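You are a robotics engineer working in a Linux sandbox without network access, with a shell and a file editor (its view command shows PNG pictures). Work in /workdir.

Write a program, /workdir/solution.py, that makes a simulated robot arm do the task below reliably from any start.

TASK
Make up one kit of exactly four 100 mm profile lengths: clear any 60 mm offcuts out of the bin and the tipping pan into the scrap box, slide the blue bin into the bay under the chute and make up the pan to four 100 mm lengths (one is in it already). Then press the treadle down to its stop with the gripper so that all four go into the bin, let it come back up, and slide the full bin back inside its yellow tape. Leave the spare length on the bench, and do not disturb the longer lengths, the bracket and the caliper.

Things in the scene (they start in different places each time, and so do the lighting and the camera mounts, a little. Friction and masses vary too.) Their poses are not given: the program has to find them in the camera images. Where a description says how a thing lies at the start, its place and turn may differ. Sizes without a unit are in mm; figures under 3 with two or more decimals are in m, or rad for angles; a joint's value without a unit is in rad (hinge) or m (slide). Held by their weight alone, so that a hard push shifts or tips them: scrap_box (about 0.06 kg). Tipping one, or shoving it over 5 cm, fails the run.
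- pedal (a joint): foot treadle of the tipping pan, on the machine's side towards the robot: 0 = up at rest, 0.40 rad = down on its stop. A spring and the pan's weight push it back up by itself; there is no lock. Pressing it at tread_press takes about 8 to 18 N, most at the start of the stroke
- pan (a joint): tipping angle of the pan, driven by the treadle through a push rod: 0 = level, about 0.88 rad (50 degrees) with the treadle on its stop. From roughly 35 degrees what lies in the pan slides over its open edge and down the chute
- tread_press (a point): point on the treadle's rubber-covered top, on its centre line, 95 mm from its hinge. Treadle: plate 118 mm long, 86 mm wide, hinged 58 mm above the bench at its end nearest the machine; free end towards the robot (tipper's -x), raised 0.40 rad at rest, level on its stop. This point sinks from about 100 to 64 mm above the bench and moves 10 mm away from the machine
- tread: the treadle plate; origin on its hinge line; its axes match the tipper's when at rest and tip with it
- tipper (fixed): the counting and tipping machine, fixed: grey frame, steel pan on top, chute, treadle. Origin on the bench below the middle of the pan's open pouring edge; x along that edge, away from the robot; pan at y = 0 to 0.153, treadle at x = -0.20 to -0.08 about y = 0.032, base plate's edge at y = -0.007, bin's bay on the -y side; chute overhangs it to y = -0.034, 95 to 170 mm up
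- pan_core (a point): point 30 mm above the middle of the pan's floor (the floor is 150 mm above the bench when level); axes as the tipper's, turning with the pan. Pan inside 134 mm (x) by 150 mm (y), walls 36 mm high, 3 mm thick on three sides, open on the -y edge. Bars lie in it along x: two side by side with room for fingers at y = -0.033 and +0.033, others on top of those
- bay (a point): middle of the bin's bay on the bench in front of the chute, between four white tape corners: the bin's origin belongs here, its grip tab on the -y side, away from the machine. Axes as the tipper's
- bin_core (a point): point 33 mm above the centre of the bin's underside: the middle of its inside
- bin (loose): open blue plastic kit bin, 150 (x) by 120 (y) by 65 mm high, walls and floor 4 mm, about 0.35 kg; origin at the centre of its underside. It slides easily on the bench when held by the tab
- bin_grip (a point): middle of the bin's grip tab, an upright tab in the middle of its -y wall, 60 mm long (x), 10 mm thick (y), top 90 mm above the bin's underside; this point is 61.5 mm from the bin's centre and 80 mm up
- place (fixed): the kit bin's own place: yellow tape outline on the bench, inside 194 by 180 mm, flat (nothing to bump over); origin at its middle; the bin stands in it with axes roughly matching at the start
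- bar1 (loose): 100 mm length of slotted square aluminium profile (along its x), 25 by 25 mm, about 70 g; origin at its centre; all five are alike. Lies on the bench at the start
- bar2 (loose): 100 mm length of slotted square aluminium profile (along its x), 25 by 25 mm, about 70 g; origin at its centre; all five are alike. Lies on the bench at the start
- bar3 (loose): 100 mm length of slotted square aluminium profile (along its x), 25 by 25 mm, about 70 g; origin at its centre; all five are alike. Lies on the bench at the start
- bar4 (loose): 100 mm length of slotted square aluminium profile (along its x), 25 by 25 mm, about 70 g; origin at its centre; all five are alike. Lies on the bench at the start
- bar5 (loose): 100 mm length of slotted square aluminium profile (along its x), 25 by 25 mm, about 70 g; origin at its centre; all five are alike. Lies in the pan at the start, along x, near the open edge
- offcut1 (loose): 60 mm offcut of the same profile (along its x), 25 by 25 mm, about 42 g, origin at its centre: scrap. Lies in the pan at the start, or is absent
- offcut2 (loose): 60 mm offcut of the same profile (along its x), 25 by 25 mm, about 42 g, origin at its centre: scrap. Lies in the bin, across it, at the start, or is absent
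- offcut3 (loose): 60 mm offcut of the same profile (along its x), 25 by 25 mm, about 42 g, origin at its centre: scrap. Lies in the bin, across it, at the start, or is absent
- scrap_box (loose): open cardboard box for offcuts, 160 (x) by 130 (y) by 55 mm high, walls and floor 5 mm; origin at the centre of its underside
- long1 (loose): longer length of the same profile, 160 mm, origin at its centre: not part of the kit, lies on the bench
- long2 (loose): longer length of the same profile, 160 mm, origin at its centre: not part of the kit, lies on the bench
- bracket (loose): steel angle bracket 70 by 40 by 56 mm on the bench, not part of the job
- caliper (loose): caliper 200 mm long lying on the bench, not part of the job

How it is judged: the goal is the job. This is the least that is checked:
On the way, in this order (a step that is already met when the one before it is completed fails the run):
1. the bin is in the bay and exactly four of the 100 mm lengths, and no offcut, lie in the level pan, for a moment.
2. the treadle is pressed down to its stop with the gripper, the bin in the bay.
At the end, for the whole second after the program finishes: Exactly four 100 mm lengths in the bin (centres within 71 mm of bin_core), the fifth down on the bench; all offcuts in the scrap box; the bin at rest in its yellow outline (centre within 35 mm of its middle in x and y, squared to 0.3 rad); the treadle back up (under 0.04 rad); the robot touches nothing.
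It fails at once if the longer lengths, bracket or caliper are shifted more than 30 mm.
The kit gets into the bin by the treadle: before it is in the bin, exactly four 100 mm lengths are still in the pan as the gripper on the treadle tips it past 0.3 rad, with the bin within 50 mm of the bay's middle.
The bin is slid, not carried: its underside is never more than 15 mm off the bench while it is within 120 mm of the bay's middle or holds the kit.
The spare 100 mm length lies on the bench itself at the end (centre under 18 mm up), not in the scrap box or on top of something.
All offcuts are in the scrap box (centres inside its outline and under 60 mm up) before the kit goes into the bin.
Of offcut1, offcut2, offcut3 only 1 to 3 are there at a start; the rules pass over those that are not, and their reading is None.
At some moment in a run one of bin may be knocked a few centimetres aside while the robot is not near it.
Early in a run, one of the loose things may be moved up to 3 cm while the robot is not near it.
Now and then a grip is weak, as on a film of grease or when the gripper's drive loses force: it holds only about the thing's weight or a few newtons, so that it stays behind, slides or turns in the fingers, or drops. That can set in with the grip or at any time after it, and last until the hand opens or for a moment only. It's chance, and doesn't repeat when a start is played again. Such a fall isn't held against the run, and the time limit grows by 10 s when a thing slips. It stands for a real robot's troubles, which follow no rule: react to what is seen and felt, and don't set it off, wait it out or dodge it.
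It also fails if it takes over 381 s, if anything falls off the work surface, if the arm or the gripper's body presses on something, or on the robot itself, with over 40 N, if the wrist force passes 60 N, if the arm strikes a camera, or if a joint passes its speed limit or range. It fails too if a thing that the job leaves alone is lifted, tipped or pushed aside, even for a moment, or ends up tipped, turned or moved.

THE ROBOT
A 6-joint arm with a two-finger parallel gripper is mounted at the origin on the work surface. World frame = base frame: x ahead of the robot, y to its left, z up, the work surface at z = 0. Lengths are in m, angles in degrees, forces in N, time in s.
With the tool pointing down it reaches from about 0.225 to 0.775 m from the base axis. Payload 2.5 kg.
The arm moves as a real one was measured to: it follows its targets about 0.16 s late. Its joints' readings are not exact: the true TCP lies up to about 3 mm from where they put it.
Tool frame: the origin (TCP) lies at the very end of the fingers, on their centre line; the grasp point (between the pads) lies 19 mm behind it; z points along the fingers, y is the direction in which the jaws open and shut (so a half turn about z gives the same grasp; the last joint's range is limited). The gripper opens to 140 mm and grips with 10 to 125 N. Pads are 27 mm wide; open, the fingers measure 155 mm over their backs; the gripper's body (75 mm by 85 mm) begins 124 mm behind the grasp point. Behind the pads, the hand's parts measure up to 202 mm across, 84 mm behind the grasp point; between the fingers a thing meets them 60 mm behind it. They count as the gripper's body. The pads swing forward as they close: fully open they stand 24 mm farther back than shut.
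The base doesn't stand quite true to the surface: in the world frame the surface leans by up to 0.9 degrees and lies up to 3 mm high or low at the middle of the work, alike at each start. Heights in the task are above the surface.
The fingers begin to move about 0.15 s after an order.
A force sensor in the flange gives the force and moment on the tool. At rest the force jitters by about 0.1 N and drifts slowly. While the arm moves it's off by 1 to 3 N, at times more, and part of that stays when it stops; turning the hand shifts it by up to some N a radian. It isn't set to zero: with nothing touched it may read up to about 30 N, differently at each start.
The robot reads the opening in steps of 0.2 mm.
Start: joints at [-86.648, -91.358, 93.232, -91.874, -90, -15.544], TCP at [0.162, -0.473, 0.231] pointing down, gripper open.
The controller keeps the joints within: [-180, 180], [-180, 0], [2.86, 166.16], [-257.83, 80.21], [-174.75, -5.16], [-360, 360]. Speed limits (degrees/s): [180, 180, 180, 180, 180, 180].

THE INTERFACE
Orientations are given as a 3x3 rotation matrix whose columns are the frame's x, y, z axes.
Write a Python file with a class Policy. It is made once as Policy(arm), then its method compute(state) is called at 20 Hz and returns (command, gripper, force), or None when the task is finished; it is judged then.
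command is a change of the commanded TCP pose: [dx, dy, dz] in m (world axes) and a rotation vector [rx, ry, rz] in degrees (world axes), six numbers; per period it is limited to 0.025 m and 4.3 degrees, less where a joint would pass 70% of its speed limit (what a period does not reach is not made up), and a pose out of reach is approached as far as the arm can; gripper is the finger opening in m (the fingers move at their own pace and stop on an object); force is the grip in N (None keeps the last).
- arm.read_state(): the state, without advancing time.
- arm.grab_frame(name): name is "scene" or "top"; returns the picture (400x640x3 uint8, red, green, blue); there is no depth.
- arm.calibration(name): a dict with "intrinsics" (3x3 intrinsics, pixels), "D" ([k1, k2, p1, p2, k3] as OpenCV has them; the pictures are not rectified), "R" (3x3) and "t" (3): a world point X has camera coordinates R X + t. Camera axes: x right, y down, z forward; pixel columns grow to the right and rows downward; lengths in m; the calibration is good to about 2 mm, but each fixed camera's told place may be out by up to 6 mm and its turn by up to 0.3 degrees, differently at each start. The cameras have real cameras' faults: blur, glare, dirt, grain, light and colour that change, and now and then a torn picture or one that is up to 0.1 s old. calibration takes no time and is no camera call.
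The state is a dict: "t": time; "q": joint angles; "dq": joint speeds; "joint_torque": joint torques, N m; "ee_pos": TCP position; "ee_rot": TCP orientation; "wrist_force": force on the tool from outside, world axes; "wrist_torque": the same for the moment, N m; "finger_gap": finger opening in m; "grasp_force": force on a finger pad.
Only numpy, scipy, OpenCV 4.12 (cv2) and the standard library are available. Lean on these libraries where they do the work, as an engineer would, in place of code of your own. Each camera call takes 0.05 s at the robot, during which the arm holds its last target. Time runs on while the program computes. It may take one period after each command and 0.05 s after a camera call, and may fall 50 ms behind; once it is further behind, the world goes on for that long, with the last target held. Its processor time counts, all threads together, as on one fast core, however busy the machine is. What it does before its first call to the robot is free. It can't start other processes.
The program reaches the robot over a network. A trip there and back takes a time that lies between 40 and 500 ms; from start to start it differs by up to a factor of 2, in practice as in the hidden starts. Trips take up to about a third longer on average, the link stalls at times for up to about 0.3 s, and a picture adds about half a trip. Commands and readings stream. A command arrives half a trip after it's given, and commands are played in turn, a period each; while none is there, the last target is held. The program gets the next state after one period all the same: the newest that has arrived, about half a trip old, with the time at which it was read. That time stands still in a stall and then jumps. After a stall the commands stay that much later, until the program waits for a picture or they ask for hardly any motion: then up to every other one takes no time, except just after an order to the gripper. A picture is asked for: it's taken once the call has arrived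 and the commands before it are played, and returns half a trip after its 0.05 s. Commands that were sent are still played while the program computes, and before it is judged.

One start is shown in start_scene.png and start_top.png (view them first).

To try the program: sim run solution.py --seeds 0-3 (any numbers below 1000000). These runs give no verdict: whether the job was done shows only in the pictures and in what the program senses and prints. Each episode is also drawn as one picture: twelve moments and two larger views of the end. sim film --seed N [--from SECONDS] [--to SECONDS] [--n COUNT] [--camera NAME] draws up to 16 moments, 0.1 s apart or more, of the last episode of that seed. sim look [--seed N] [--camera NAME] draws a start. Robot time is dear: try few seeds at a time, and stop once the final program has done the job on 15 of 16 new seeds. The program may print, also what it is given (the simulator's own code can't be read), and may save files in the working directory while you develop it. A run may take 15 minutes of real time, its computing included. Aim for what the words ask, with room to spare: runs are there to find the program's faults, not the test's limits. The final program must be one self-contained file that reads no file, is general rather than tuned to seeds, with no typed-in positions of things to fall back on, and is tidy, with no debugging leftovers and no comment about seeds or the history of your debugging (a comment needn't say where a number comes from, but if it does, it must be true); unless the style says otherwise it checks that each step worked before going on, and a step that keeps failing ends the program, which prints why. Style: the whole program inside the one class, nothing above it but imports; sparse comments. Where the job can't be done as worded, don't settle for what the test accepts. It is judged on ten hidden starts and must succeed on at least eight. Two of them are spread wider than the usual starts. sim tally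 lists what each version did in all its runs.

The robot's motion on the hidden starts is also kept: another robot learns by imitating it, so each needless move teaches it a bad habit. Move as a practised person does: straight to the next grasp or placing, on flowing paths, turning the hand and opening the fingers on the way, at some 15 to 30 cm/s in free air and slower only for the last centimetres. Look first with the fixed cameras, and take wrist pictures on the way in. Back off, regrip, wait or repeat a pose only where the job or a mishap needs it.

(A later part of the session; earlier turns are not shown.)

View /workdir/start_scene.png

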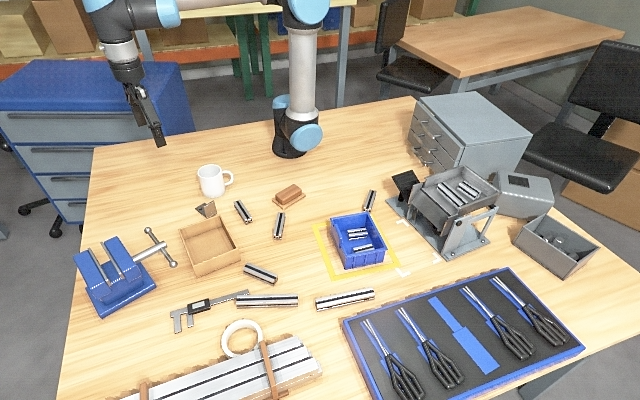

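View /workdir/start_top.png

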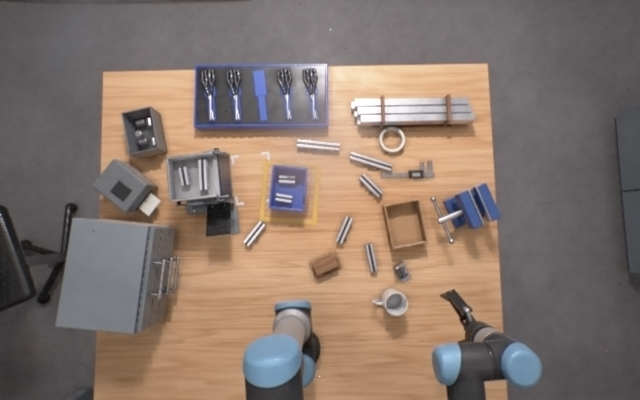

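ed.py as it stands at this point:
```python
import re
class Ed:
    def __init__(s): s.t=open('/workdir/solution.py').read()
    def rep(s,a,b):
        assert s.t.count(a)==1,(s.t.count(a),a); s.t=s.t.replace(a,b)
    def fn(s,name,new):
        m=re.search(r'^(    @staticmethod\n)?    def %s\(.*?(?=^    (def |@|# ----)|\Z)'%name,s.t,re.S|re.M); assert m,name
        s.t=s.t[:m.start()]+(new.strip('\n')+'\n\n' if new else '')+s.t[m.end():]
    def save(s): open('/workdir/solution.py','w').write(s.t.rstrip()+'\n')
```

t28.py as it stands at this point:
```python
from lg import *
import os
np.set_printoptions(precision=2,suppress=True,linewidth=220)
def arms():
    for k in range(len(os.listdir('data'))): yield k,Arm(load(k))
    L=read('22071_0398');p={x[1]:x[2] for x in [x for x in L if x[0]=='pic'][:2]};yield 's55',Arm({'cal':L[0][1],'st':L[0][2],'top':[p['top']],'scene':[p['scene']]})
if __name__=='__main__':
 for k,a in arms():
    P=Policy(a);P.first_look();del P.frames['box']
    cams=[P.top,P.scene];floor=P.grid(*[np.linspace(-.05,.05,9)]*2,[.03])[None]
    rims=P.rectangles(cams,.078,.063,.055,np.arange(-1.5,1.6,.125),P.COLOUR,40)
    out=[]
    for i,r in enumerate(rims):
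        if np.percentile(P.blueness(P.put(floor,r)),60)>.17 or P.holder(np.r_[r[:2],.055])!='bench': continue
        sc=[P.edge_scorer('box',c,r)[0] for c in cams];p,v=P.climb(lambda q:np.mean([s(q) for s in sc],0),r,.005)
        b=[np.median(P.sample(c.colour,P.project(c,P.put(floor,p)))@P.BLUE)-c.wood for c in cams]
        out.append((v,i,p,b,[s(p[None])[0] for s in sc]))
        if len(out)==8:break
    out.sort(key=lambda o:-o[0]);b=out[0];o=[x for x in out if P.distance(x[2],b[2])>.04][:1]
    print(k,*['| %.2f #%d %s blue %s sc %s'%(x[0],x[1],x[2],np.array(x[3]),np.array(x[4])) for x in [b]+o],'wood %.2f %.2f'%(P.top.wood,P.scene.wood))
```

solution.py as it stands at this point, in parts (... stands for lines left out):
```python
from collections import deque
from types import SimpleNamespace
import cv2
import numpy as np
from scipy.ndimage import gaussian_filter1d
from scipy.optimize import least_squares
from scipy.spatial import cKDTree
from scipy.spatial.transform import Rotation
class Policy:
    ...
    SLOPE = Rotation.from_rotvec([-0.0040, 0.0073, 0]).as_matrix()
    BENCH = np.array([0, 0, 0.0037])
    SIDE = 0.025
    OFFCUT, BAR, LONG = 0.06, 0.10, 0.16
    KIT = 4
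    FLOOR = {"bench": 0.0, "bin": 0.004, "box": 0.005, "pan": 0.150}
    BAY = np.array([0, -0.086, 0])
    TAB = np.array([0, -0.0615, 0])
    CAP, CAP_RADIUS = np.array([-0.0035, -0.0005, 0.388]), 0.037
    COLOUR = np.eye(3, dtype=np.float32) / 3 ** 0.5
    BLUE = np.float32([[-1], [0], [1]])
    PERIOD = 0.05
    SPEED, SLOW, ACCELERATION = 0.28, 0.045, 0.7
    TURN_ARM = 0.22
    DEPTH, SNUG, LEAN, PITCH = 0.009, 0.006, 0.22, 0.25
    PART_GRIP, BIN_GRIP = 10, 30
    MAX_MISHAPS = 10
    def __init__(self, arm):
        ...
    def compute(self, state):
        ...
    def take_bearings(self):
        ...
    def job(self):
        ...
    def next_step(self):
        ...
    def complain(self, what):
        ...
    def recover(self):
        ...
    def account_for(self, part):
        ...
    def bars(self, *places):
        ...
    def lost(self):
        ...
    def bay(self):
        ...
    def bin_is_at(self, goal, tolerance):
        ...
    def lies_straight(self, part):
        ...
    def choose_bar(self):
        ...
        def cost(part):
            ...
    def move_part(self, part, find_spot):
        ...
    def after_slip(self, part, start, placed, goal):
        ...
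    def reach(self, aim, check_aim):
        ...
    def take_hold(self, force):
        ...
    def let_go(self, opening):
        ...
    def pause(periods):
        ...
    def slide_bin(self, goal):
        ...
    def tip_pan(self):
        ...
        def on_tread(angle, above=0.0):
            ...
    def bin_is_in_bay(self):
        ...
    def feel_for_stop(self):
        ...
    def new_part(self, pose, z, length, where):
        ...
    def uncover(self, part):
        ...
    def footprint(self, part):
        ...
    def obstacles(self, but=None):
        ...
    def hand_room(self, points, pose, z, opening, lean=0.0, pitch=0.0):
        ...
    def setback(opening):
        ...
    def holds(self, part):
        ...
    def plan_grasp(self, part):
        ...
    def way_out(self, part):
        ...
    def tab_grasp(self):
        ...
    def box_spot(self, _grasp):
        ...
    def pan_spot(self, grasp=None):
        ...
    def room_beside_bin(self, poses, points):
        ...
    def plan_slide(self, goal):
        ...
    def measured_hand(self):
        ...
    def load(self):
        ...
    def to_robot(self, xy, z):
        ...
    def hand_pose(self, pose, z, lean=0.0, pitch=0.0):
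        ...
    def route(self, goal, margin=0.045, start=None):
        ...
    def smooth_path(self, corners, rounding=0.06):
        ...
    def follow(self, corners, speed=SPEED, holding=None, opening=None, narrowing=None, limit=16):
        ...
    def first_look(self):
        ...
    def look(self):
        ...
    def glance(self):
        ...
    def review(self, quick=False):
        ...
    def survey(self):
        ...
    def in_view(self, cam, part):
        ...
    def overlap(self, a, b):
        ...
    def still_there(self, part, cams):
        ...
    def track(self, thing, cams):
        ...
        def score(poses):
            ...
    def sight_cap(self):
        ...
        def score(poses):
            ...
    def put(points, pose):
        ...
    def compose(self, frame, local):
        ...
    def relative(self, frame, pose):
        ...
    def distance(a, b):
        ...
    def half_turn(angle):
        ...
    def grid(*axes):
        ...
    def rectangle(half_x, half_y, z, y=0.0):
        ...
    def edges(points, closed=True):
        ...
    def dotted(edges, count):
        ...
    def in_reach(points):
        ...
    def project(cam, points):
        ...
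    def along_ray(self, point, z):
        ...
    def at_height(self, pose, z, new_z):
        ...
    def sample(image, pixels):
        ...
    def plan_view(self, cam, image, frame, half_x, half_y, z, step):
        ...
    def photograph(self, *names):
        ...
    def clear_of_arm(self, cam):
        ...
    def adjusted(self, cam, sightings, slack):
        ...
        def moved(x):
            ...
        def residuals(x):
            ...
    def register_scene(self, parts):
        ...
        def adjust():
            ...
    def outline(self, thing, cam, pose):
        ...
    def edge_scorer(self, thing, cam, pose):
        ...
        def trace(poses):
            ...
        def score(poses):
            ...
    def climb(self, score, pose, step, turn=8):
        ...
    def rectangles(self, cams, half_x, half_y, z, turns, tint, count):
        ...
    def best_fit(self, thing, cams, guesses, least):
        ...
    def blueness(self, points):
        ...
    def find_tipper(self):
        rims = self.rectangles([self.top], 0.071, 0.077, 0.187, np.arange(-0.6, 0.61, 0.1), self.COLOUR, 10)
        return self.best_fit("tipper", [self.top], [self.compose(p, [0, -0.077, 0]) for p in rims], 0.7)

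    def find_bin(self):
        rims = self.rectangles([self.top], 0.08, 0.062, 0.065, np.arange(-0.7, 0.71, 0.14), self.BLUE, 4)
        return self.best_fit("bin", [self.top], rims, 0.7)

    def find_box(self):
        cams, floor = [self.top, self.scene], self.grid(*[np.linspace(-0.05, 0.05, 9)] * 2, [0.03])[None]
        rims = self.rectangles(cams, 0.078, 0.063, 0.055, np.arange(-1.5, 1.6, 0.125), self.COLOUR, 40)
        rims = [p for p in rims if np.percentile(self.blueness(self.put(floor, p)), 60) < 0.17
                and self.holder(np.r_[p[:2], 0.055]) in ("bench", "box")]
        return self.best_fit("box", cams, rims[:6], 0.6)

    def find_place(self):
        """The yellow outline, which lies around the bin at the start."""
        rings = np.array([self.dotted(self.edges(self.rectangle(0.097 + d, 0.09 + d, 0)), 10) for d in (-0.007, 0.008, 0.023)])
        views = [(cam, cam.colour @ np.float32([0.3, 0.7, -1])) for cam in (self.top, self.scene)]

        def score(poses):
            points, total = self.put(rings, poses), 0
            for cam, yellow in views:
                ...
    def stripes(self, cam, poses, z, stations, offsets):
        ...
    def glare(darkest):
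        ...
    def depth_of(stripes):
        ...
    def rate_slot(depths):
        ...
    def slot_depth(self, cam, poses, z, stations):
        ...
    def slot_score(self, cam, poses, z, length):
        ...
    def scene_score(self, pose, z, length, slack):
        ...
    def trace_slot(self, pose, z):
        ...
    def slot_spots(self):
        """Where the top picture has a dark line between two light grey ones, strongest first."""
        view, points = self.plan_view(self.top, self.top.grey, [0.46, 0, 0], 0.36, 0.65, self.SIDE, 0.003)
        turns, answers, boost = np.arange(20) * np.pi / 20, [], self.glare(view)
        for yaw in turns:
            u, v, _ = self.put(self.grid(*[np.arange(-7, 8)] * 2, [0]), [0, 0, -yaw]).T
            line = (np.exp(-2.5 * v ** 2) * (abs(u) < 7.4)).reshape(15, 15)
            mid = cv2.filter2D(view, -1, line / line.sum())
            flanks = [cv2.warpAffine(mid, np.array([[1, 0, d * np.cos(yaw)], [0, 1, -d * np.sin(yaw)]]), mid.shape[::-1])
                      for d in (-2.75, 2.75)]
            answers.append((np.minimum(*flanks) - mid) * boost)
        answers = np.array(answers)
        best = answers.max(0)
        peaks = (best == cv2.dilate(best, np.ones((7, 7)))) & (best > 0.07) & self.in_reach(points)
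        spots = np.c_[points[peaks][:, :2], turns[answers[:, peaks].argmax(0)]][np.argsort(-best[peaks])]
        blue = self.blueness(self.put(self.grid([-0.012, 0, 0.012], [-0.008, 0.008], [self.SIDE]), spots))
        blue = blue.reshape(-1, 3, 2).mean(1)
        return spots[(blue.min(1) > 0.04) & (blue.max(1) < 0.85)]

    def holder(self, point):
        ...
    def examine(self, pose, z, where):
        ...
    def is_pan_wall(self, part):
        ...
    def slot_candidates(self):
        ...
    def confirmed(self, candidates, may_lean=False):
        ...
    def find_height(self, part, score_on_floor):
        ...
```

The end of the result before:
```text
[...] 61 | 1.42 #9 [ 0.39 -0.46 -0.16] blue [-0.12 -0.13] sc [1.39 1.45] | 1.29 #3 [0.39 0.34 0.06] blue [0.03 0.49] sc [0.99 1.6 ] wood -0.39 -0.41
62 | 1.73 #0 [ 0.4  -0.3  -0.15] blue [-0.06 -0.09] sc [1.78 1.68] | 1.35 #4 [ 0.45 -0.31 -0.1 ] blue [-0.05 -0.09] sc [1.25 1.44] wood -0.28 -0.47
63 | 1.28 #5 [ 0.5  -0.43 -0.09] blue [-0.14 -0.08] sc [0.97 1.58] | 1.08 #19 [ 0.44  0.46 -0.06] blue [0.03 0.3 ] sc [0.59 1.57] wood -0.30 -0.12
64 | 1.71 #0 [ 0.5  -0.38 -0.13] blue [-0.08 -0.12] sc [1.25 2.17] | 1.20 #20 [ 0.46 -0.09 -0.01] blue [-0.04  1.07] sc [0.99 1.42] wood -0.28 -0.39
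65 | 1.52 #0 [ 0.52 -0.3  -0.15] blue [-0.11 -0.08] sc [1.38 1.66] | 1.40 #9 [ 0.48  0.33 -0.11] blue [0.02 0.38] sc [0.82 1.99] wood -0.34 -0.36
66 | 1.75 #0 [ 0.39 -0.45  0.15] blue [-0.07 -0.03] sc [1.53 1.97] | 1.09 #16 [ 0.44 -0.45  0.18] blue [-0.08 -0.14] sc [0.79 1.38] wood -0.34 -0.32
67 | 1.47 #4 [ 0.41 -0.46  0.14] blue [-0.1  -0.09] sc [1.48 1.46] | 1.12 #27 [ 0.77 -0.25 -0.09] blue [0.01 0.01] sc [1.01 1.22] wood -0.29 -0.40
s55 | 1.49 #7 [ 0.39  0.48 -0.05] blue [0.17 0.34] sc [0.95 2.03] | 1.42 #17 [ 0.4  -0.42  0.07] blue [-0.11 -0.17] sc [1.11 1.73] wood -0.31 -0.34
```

```bash
cd /workdir && cat > e30.py <<'EOF'
from ed import Ed
e=Ed()
e.fn('best_fit','''    def best_fit(self, thing, cams, guesses, least, penalty=lambda pose: 0):
        fits = []
        for guess in guesses:
            scorers = [self.edge_scorer(thing, cam, guess)[0] for cam in cams]
            pose, score = self.climb(lambda poses: np.mean([s(poses) for s in scorers], 0), guess, 0.005)
            fits.append((pose, score - penalty(pose)))
        pose, score = max(fits, key=lambda f: f[1], default=(None, 0))
        if score < least:
            raise RuntimeError("the %s cannot be found" % thing)
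        return pose
''')
e.fn('blueness','''    def blueness(self, cam, points):
        """How much bluer than the bench's wood a picture is at the points."""
        return (self.sample(cam.colour, self.project(cam, points)) @ self.BLUE)[..., 0] - cam.wood
''')
e.rep('''blue = self.blueness(self.put(''','''blue = self.blueness(self.top, self.put(''')
e.fn('find_box','''    def find_box(self):
        """The rim that both cameras see around something browner than the bench."""
        cams, inside = [self.top, self.scene], self.grid(*[np.linspace(-0.05, 0.05, 9)] * 2, [0.03])[None]

        def blue(pose):
            return max(sum(np.median(self.blueness(cam, self.put(inside, pose))) for cam in cams), -0.2)
        rims = self.rectangles(cams, 0.078, 0.063, 0.055, np.arange(-1.5, 1.6, 0.125), self.COLOUR, 80)
        rims = [p for p in rims if blue(p) < 0.08 and self.holder(np.r_[p[:2], 0.055]) in ("bench", "box")]
        return self.best_fit("box", cams, rims[:9], 0.7, blue)
''')
e.save()
EOF
python3 e30.py; export OPENBLAS_NUM_THREADS=1; cat > t29.py <<'EOF'
from t28 import *
for k,a in arms():
    P=Policy(a);bf=P.best_fit;out=[]
    def spy(thing,cams,guesses,least,penalty=lambda p:0):
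        fits=[]
        for i,g in enumerate(guesses):
            sc=[P.edge_scorer(thing,c,g)[0] for c in cams];p,v=P.climb(lambda q:np.mean([s(q) for s in sc],0),g,.005);fits.append((v-penalty(p),i,p))
        fits.sort(key=lambda f:-f[0]);b=fits[0];o=[f for f in fits if P.distance(f[2],b[2])>.012]
        rank=min(f[1] for f in fits if P.distance(f[2],b[2])<.005)
        out.append('%s %s #%d %.2f/%.2f'%(thing,b[2],rank,b[0],o[0][0] if o else 0));return b[2]
    P.best_fit=spy;P.first_look();print(k,' | '.join(out[:3]),'place',(P.relative(P.frames['place'],P.frames['bin'])*1e3).round())
EOF
python3 t29.py
```

```text
0 tipper [ 0.51  0.25 -0.12] #0 2.05/1.56 | bin [ 0.6  -0.11 -0.04] #0 1.94/1.25 | box [ 0.42 -0.45  0.11] #0 1.63/0.95 place [  1.   7. -70.]
1 tipper [0.55 0.22 0.1 ] #0 2.00/1.56 | bin [ 0.56 -0.07 -0.01] #0 2.17/1.05 | box [ 0.51 -0.36  0.13] #0 1.55/1.08 place [  2. -11.   8.]
2 tipper [0.58 0.2  0.02] #0 1.89/1.43 | bin [ 0.63 -0.16 -0.07] #0 2.19/1.49 | box [ 0.47 -0.4  -0.05] #1 1.65/1.18 place [ -0. -12. -16.]
3 tipper [ 0.56  0.26 -0.1 ] #0 2.17/1.41 | bin [ 0.61  0.01 -0.16] #0 2.26/1.62 | box [ 0.53 -0.43 -0.2 ] #0 1.74/1.31 place [ -7.   0. -74.]
4 tipper [ 0.59  0.21 -0.11] #0 1.79/1.06 | bin [ 0.58 -0.05 -0.07] #0 2.23/1.38 | box [ 0.47 -0.43  0.09] #0 1.80/1.22 place [8. 1. 4.]
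5 tipper [ 0.54  0.26 -0.06] #0 2.07/1.48 | bin [ 0.59  0.01 -0.14] #0 2.08/1.64 | box [ 0.4  -0.47  0.17] #0 1.76/1.35 place [ -9.  11. -50.]
6 tipper [ 0.53  0.26 -0.03] #1 1.93/1.43 | bin [ 0.51 -0.02  0.03] #0 2.21/1.58 | box [ 0.41 -0.4  -0.04] #0 2.00/1.41 place [  5. -11.  62.]
7 tipper [ 0.62  0.19 -0.06] #0 1.78/1.32 | bin [ 0.6  -0.16  0.02] #0 2.23/1.48 | box [ 0.41 -0.42  0.15] #0 1.69/0.99 place [  7.  -4. -54.]
8 tipper [0.64 0.17 0.06] #3 1.82/1.16 | bin [ 0.56 -0.06 -0.07] #0 2.12/1.59 | box [ 0.53 -0.41 -0.02] #0 2.08/1.71 place [ -9.   0. -30.]
9 tipper [0.65 0.16 0.06] #0 1.72/1.16 | bin [ 0.62 -0.16  0.01] #0 2.18/1.60 | box [ 0.39 -0.32  0.02] #0 1.90/1.37 place [ -8.  -5. -66.]
10 tipper [ 0.53  0.18 -0.09] #0 2.02/1.23 | bin [ 0.6  -0.12  0.04] #0 2.24/1.60 | box [ 0.4  -0.36 -0.15] #0 1.85/1.12 place [  0.   9. -20.]
11 tipper [ 0.54  0.25 -0.12] #0 1.43/0.75 | bin [ 0.48 -0.13 -0.08] #0 1.68/1.34 | box [ 0.39 -0.47  0.2 ] #0 1.61/1.17 place [12.  3.  8.]
12 tipper [ 0.6   0.25 -0.13] #0 1.85/1.18 | bin [0.57 0.06 0.1 ] #0 2.16/1.32 | box [ 0.47 -0.44  0.21] #0 1.57/1.00 place [-10.  12.  74.]
13 tipper [0.57 0.27 0.08] #0 1.75/1.30 | bin [ 0.58 -0.08 -0.06] #0 1.94/1.60 | box [ 0.38 -0.45  0.2 ] #0 1.55/0.89 place [ -4.   3. -94.]
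14 tipper [ 0.61  0.25 -0.04] #0 2.04/1.39 | bin [0.56 0.01 0.05] #0 2.20/1.62 | box [ 0.52 -0.43  0.01] #0 1.66/1.30 place [  7. -15.  38.]
15 tipper [ 0.57  0.21 -0.05] #1 1.89/1.34 | bin [ 0.5  -0.01  0.1 ] #0 2.26/1.62 | box [ 0.39 -0.45  0.2 ] #0 1.58/1.32 place [-10.  10.  24.]
16 tipper [ 0.62  0.26 -0.11] #1 1.85/1.48 | bin [0.57 0.02 0.07] #0 2.27/1.60 | box [ 0.53 -0.44 -0.18] #0 1.50/1.24 place [ -2. -11.  54.]
17 tipper [0.48 0.26 0.  ] #0 1.94/1.43 | bin [ 0.55 -0.17  0.06] #0 2.08/1.23 | box [ 0.43 -0.44 -0.08] #0 1.99/1.58 place [  5.  -1. -28.]
18 tipper [ 0.55  0.23 -0.11] #1 1.87/1.23 | bin [ 0.59 -0.05  0.  ] #0 2.17/1.51 | box [ 0.41 -0.37  0.11] #0 1.73/1.41 place [ -4.  13. -12.]
19 tipper [ 0.54  0.23 -0.1 ] #0 1.84/1.50 | bin [ 0.63  0.05 -0.03] #0 2.13/1.56 | box [ 0.48 -0.34 -0.2 ] #0 1.32/1.01 place [ 7.  2. 54.]
20 tipper [0.55 0.25 0.04] #0 1.84/1.42 | bin [ 0.61 -0.1  -0.03] #0 2.13/1.24 | box [ 0.46 -0.46  0.09] #1 1.66/1.06 place [-12.  -3. -82.]
21 tipper [ 0.62  0.21 -0.11] #1 1.71/1.25 | bin [ 0.64  0.04 -0.09] #0 2.20/1.61 | box [ 0.56 -0.31 -0.01] #0 1.64/1.55 place [  1.   2. -32.]
22 tipper [0.62 0.18 0.  ] #0 2.17/1.38 | bin [ 0.6  -0.08 -0.11] #0 2.25/1.25 | box [ 0.46 -0.39 -0.08] #0 1.70/1.26 place [  5.   4. -14.]
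23 tipper [ 0.56  0.23 -0.04] #0 1.76/1.05 | bin [0.53 0.03 0.14] #0 2.09/0.90 | box [ 0.52 -0.4  -0.15] #0 1.60/1.38 place [-11.  -6.  90.]
24 tipper [0.57 0.24 0.04] #0 1.83/1.32 | bin [ 0.61 -0.03 -0.11] #0 2.13/1.69 | box [ 0.46 -0.42  0.1 ] #0 1.79/1.15 place [  3.  -8. -50.]
25 tipper [ 0.56  0.27 -0.11] #0 1.88/1.43 | bin [ 0.54 -0.04  0.15] #0 2.05/1.48 | box [ 0.52 -0.33  0.08] #0 1.74/1.45 place [-2.  9. 50.]
26 tipper [ 0.59  0.24 -0.04] #0 1.78/1.32 | bin [ 0.58 -0.09 -0.13] #0 2.22/1.69 | box [ 0.48 -0.44 -0.12] #0 1.58/1.16 place [ -9.   9. -74.]
27 tipper [ 0.57  0.26 -0.06] #0 2.13/1.55 | bin [ 0.57 -0.14  0.  ] #0 2.26/1.19 | box [ 0.51 -0.4  -0.12] #0 1.54/1.18 place [-13.  -9.  28.]
28 tipper [0.49 0.25 0.01] #0 2.01/1.29 | bin [ 0.61 -0.14 -0.04] #0 2.13/1.69 | box [ 0.53 -0.38  0.1 ] #0 1.82/1.50 place [-5.  3. 38.]
29 tipper [ 0.59  0.26 -0.01] #0 1.79/1.34 | bin [ 0.51 -0.06  0.05] #0 2.12/1.30 | box [ 0.44 -0.45 -0.05] #0 1.99/1.27 place [ 13.  -4. 108.]
30 tipper [ 0.61  0.21 -0.04] #0 1.56/0.96 | bin [ 0.6  -0.13  0.03] #0 1.86/1.10 | box [ 0.4  -0.47  0.18] #0 1.59/1.27 place [ 8. -4. -4.]
31 tipper [ 0.54  0.26 -0.07] #0 2.13/1.60 | bin [ 0.55 -0.02 -0.08] #0 2.23/1.58 | box [ 0.46 -0.39 -0.18] #0 1.55/1.20 place [ -7.  -2. -82.]
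32 tipper [0.53 0.25 0.03] #0 1.95/1.23 | bin [0.6  0.05 0.12] #0 2.30/1.68 | box [ 0.39 -0.45  0.01] #0 1.78/1.48 place [-4. 11. 48.]
33 tipper [ 0.56  0.22 -0.  ] #0 1.81/1.35 | bin [ 0.6  -0.04 -0.04] #0 2.11/1.59 | box [ 0.49 -0.44  0.08] #0 1.74/1.17 place [ -2.   1. -20.]
34 tipper [ 0.57  0.27 -0.02] #0 1.65/1.16 | bin [ 0.56 -0.09  0.04] #0 2.07/1.57 | box [ 0.36 -0.46 -0.07] #0 1.56/1.10 place [ -8.  -8. -38.]
35 tipper [0.65 0.21 0.05] #2 1.54/1.23 | bin [ 0.56 -0.03 -0.04] #0 2.15/1.23 | box [ 0.54 -0.44  0.13] #0 1.79/1.50 place [ -6. -11.  42.]
36 tipper [0.49 0.26 0.06] #0 1.53/1.20 | bin [ 0.55 -0.07  0.08] #0 1.85/1.25 | box [ 0.52 -0.43 -0.06] #0 1.46/1.03 place [-6.  2. 74.]
37 tipper [ 0.55  0.24 -0.11] #0 2.21/1.51 | bin [ 0.64 -0.08 -0.11] #0 2.17/1.51 | box [ 0.4  -0.3  -0.13] #0 1.77/1.43 place [  0.   2. -50.]
38 tipper [0.58 0.19 0.02] #0 1.88/1.29 | bin [ 0.49 -0.02 -0.09] #0 2.15/1.56 | box [ 0.52 -0.35 -0.12] #0 1.58/1.32 place [ -3.   4. -94.]
39 tipper [ 0.59  0.31 -0.05] #0 1.86/1.21 | bin [ 0.56 -0.1  -0.01] #0 1.56/0.84 | box [ 0.54 -0.44  0.08] #0 1.66/1.38 place [ 7.  3. 42.]
40 tipper [0.5  0.26 0.04] #0 2.00/1.33 | bin [ 0.62 -0.04  0.13] #0 2.07/1.15 | box [ 0.49 -0.4  -0.14] #0 1.67/1.28 place [-11.  -1.  90.]
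41 tipper [0.63 0.2  0.08] #1 1.92/1.21 | bin [ 0.62 -0.01  0.09] #0 2.20/1.64 | box [ 0.51 -0.43  0.11] #0 1.88/1.24 place [-0.  3. 66.]
42 tipper [0.53 0.27 0.08] #0 2.22/1.74 | bin [ 0.61 -0.02  0.04] #0 2.23/1.60 | box [ 0.52 -0.43 -0.19] #0 1.48/1.20 place [ 0. -3. 82.]
43 tipper [0.6  0.26 0.13] #0 1.76/1.01 | bin [ 0.59  0.01 -0.05] #0 1.89/1.23 | box [ 0.43 -0.35 -0.08] #0 1.43/1.05 place [  2.   2. -24.]
44 tipper [0.55 0.18 0.03] #0 1.95/1.47 | bin [ 0.56 -0.12  0.06] #0 2.21/1.71 | box [ 0.48 -0.4  -0.09] #0 1.88/1.42 place [-1.  5. -0.]
45 tipper [0.53 0.26 0.04] #0 2.12/1.62 | bin [ 0.61 -0.02  0.12] #0 2.18/1.82 | box [ 0.47 -0.43 -0.14] #0 1.61/1.23 place [ -4. -13.  28.]
46 tipper [ 0.6   0.18 -0.09] #0 1.87/1.39 | bin [0.61 0.04 0.14] #0 1.91/1.41 | box [ 0.52 -0.33 -0.17] #0 1.56/1.31 place [-3. -7. 78.]
47 tipper [0.61 0.1  0.05] #0 1.71/1.16 | bin [ 0.6  -0.02 -0.08] #0 1.94/1.48 | box [ 0.4  -0.39 -0.12] #0 1.72/1.26 place [  2.  -5. -32.]
48 tipper [0.59 0.15 0.11] #3 1.92/1.37 | bin [ 0.57 -0.05 -0.01] #0 2.17/1.70 | box [ 0.56 -0.34 -0.01] #0 1.98/1.69 place [ -1.  -3. -32.]
49 tipper [ 0.52  0.23 -0.07] #0 2.23/1.67 | bin [0.62 0.04 0.12] #0 2.29/1.56 | box [ 0.48 -0.33 -0.04] #0 1.91/1.39 place [ 1. -1. 86.]
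50 tipper [0.55 0.16 0.1 ] #0 2.04/1.36 | bin [ 0.61 -0.14  0.  ] #0 2.09/1.63 | box [ 0.38 -0.41  0.08] #0 1.83/1.54 place [  9.   6. -20.]
51 tipper [ 0.62  0.15 -0.12] #4 1.86/1.36 | bin [ 0.61 -0.03 -0.1 ] #0 2.22/1.76 | box [ 0.56 -0.45 -0.07] #0 1.80/1.51 place [ -5.  13. -16.]
52 tipper [0.59 0.28 0.02] #2 2.01/1.52 | bin [ 0.57 -0.15 -0.03] #0 2.23/1.64 | box [ 0.39 -0.36  0.  ] #0 1.91/1.61 place [10.  9. 54.]
53 tipper [ 0.53  0.23 -0.07] #0 2.15/1.65 | bin [ 0.6  -0.    0.12] #0 2.14/1.60 | box [ 0.4  -0.42  0.07] #0 1.62/1.20 place [-6. -3. 32.]
54 tipper [ 0.51  0.24 -0.04] #0 2.21/1.61 | bin [ 0.63 -0.02  0.05] #0 2.12/1.67 | box [ 0.53 -0.38  0.05] #0 1.82/1.52 place [-2. -7.  4.]
55 tipper [0.53 0.19 0.05] #0 1.86/1.31 | bin [ 0.53 -0.1  -0.01] #0 2.10/1.46 | box [ 0.38 -0.47  0.03] #0 1.43/0.90 place [ 5. -8. 20.]
56 tipper [ 0.49  0.24 -0.07] #0 1.79/1.22 | bin [ 0.67  0.04 -0.11] #0 2.24/1.78 | box [ 0.39 -0.41 -0.11] #0 1.99/1.34 place [ -1.   9. -24.]
57 tipper [ 0.58  0.12 -0.03] #0 1.68/1.41 | bin [ 0.6  -0.02  0.13] #0 2.04/1.55 | box [ 0.48 -0.43 -0.15] #0 1.66/1.21 place [-11.   9.  38.]
58 tipper [0.55 0.16 0.05] #0 1.85/1.26 | bin [ 0.53 -0.17  0.11] #0 2.05/1.21 | box [ 0.48 -0.45  0.08] #0 1.41/1.04 place [-6.  1. 62.]
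59 tipper [0.62 0.23 0.11] #2 1.76/1.45 | bin [ 0.6  -0.04  0.01] #0 2.10/1.51 | box [ 0.52 -0.41 -0.18] #0 1.62/1.29 place [ -3.  -4. -34.]
60 tipper [ 0.6   0.28 -0.06] #0 1.95/1.08 | bin [ 0.55 -0.1  -0.02] #0 2.17/1.42 | box [ 0.49 -0.44 -0.07] #0 1.66/1.32 place [  7.  -8. -90.]
61 tipper [0.54 0.19 0.  ] #0 1.67/1.46 | bin [ 0.56 -0.13 -0.05] #0 2.20/1.56 | box [ 0.39 -0.46 -0.16] #0 1.62/1.05 place [-5.  8. 20.]
62 tipper [ 0.55  0.26 -0.08] #2 1.93/1.22 | bin [ 0.57 -0.12 -0.18] #0 2.12/1.56 | box [ 0.4  -0.3  -0.15] #0 1.87/1.54 place [-11.  -8. -90.]
63 tipper [ 0.57  0.22 -0.05] #0 1.99/1.15 | bin [ 0.64 -0.06  0.05] #0 2.05/1.55 | box [ 0.5  -0.43 -0.09] #0 1.48/1.07 place [ -5. -12.   8.]
64 tipper [ 0.56  0.24 -0.06] #2 1.73/1.20 | bin [ 0.56 -0.1   0.01] #0 2.13/1.26 | box [ 0.5  -0.38 -0.13] #0 1.91/1.58 place [  -6.    7. -102.]
65 tipper [ 0.61  0.16 -0.05] #0 2.10/1.61 | bin [ 0.6   0.   -0.13] #0 2.19/1.60 | box [ 0.52 -0.3  -0.15] #0 1.71/1.45 place [ -7.   8. -94.]
66 tipper [0.57 0.17 0.03] #0 1.99/1.28 | bin [ 0.58 -0.15  0.05] #0 1.88/1.09 | box [ 0.39 -0.45  0.15] #0 1.85/1.58 place [ 3. -6. 42.]
67 tipper [0.65 0.18 0.04] #0 1.79/1.40 | bin [ 0.61 -0.06  0.04] #0 2.12/1.62 | box [ 0.41 -0.46  0.14] #0 1.66/1.36 place [-13.   5.  66.]
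s55 tipper [ 0.53  0.23 -0.07] #0 2.15/1.65 | bin [ 0.6  -0.    0.12] #0 2.14/1.60 | box [ 0.4  -0.42  0.07] #0 1.62/1.20 place [-6. -3. 32.]
```

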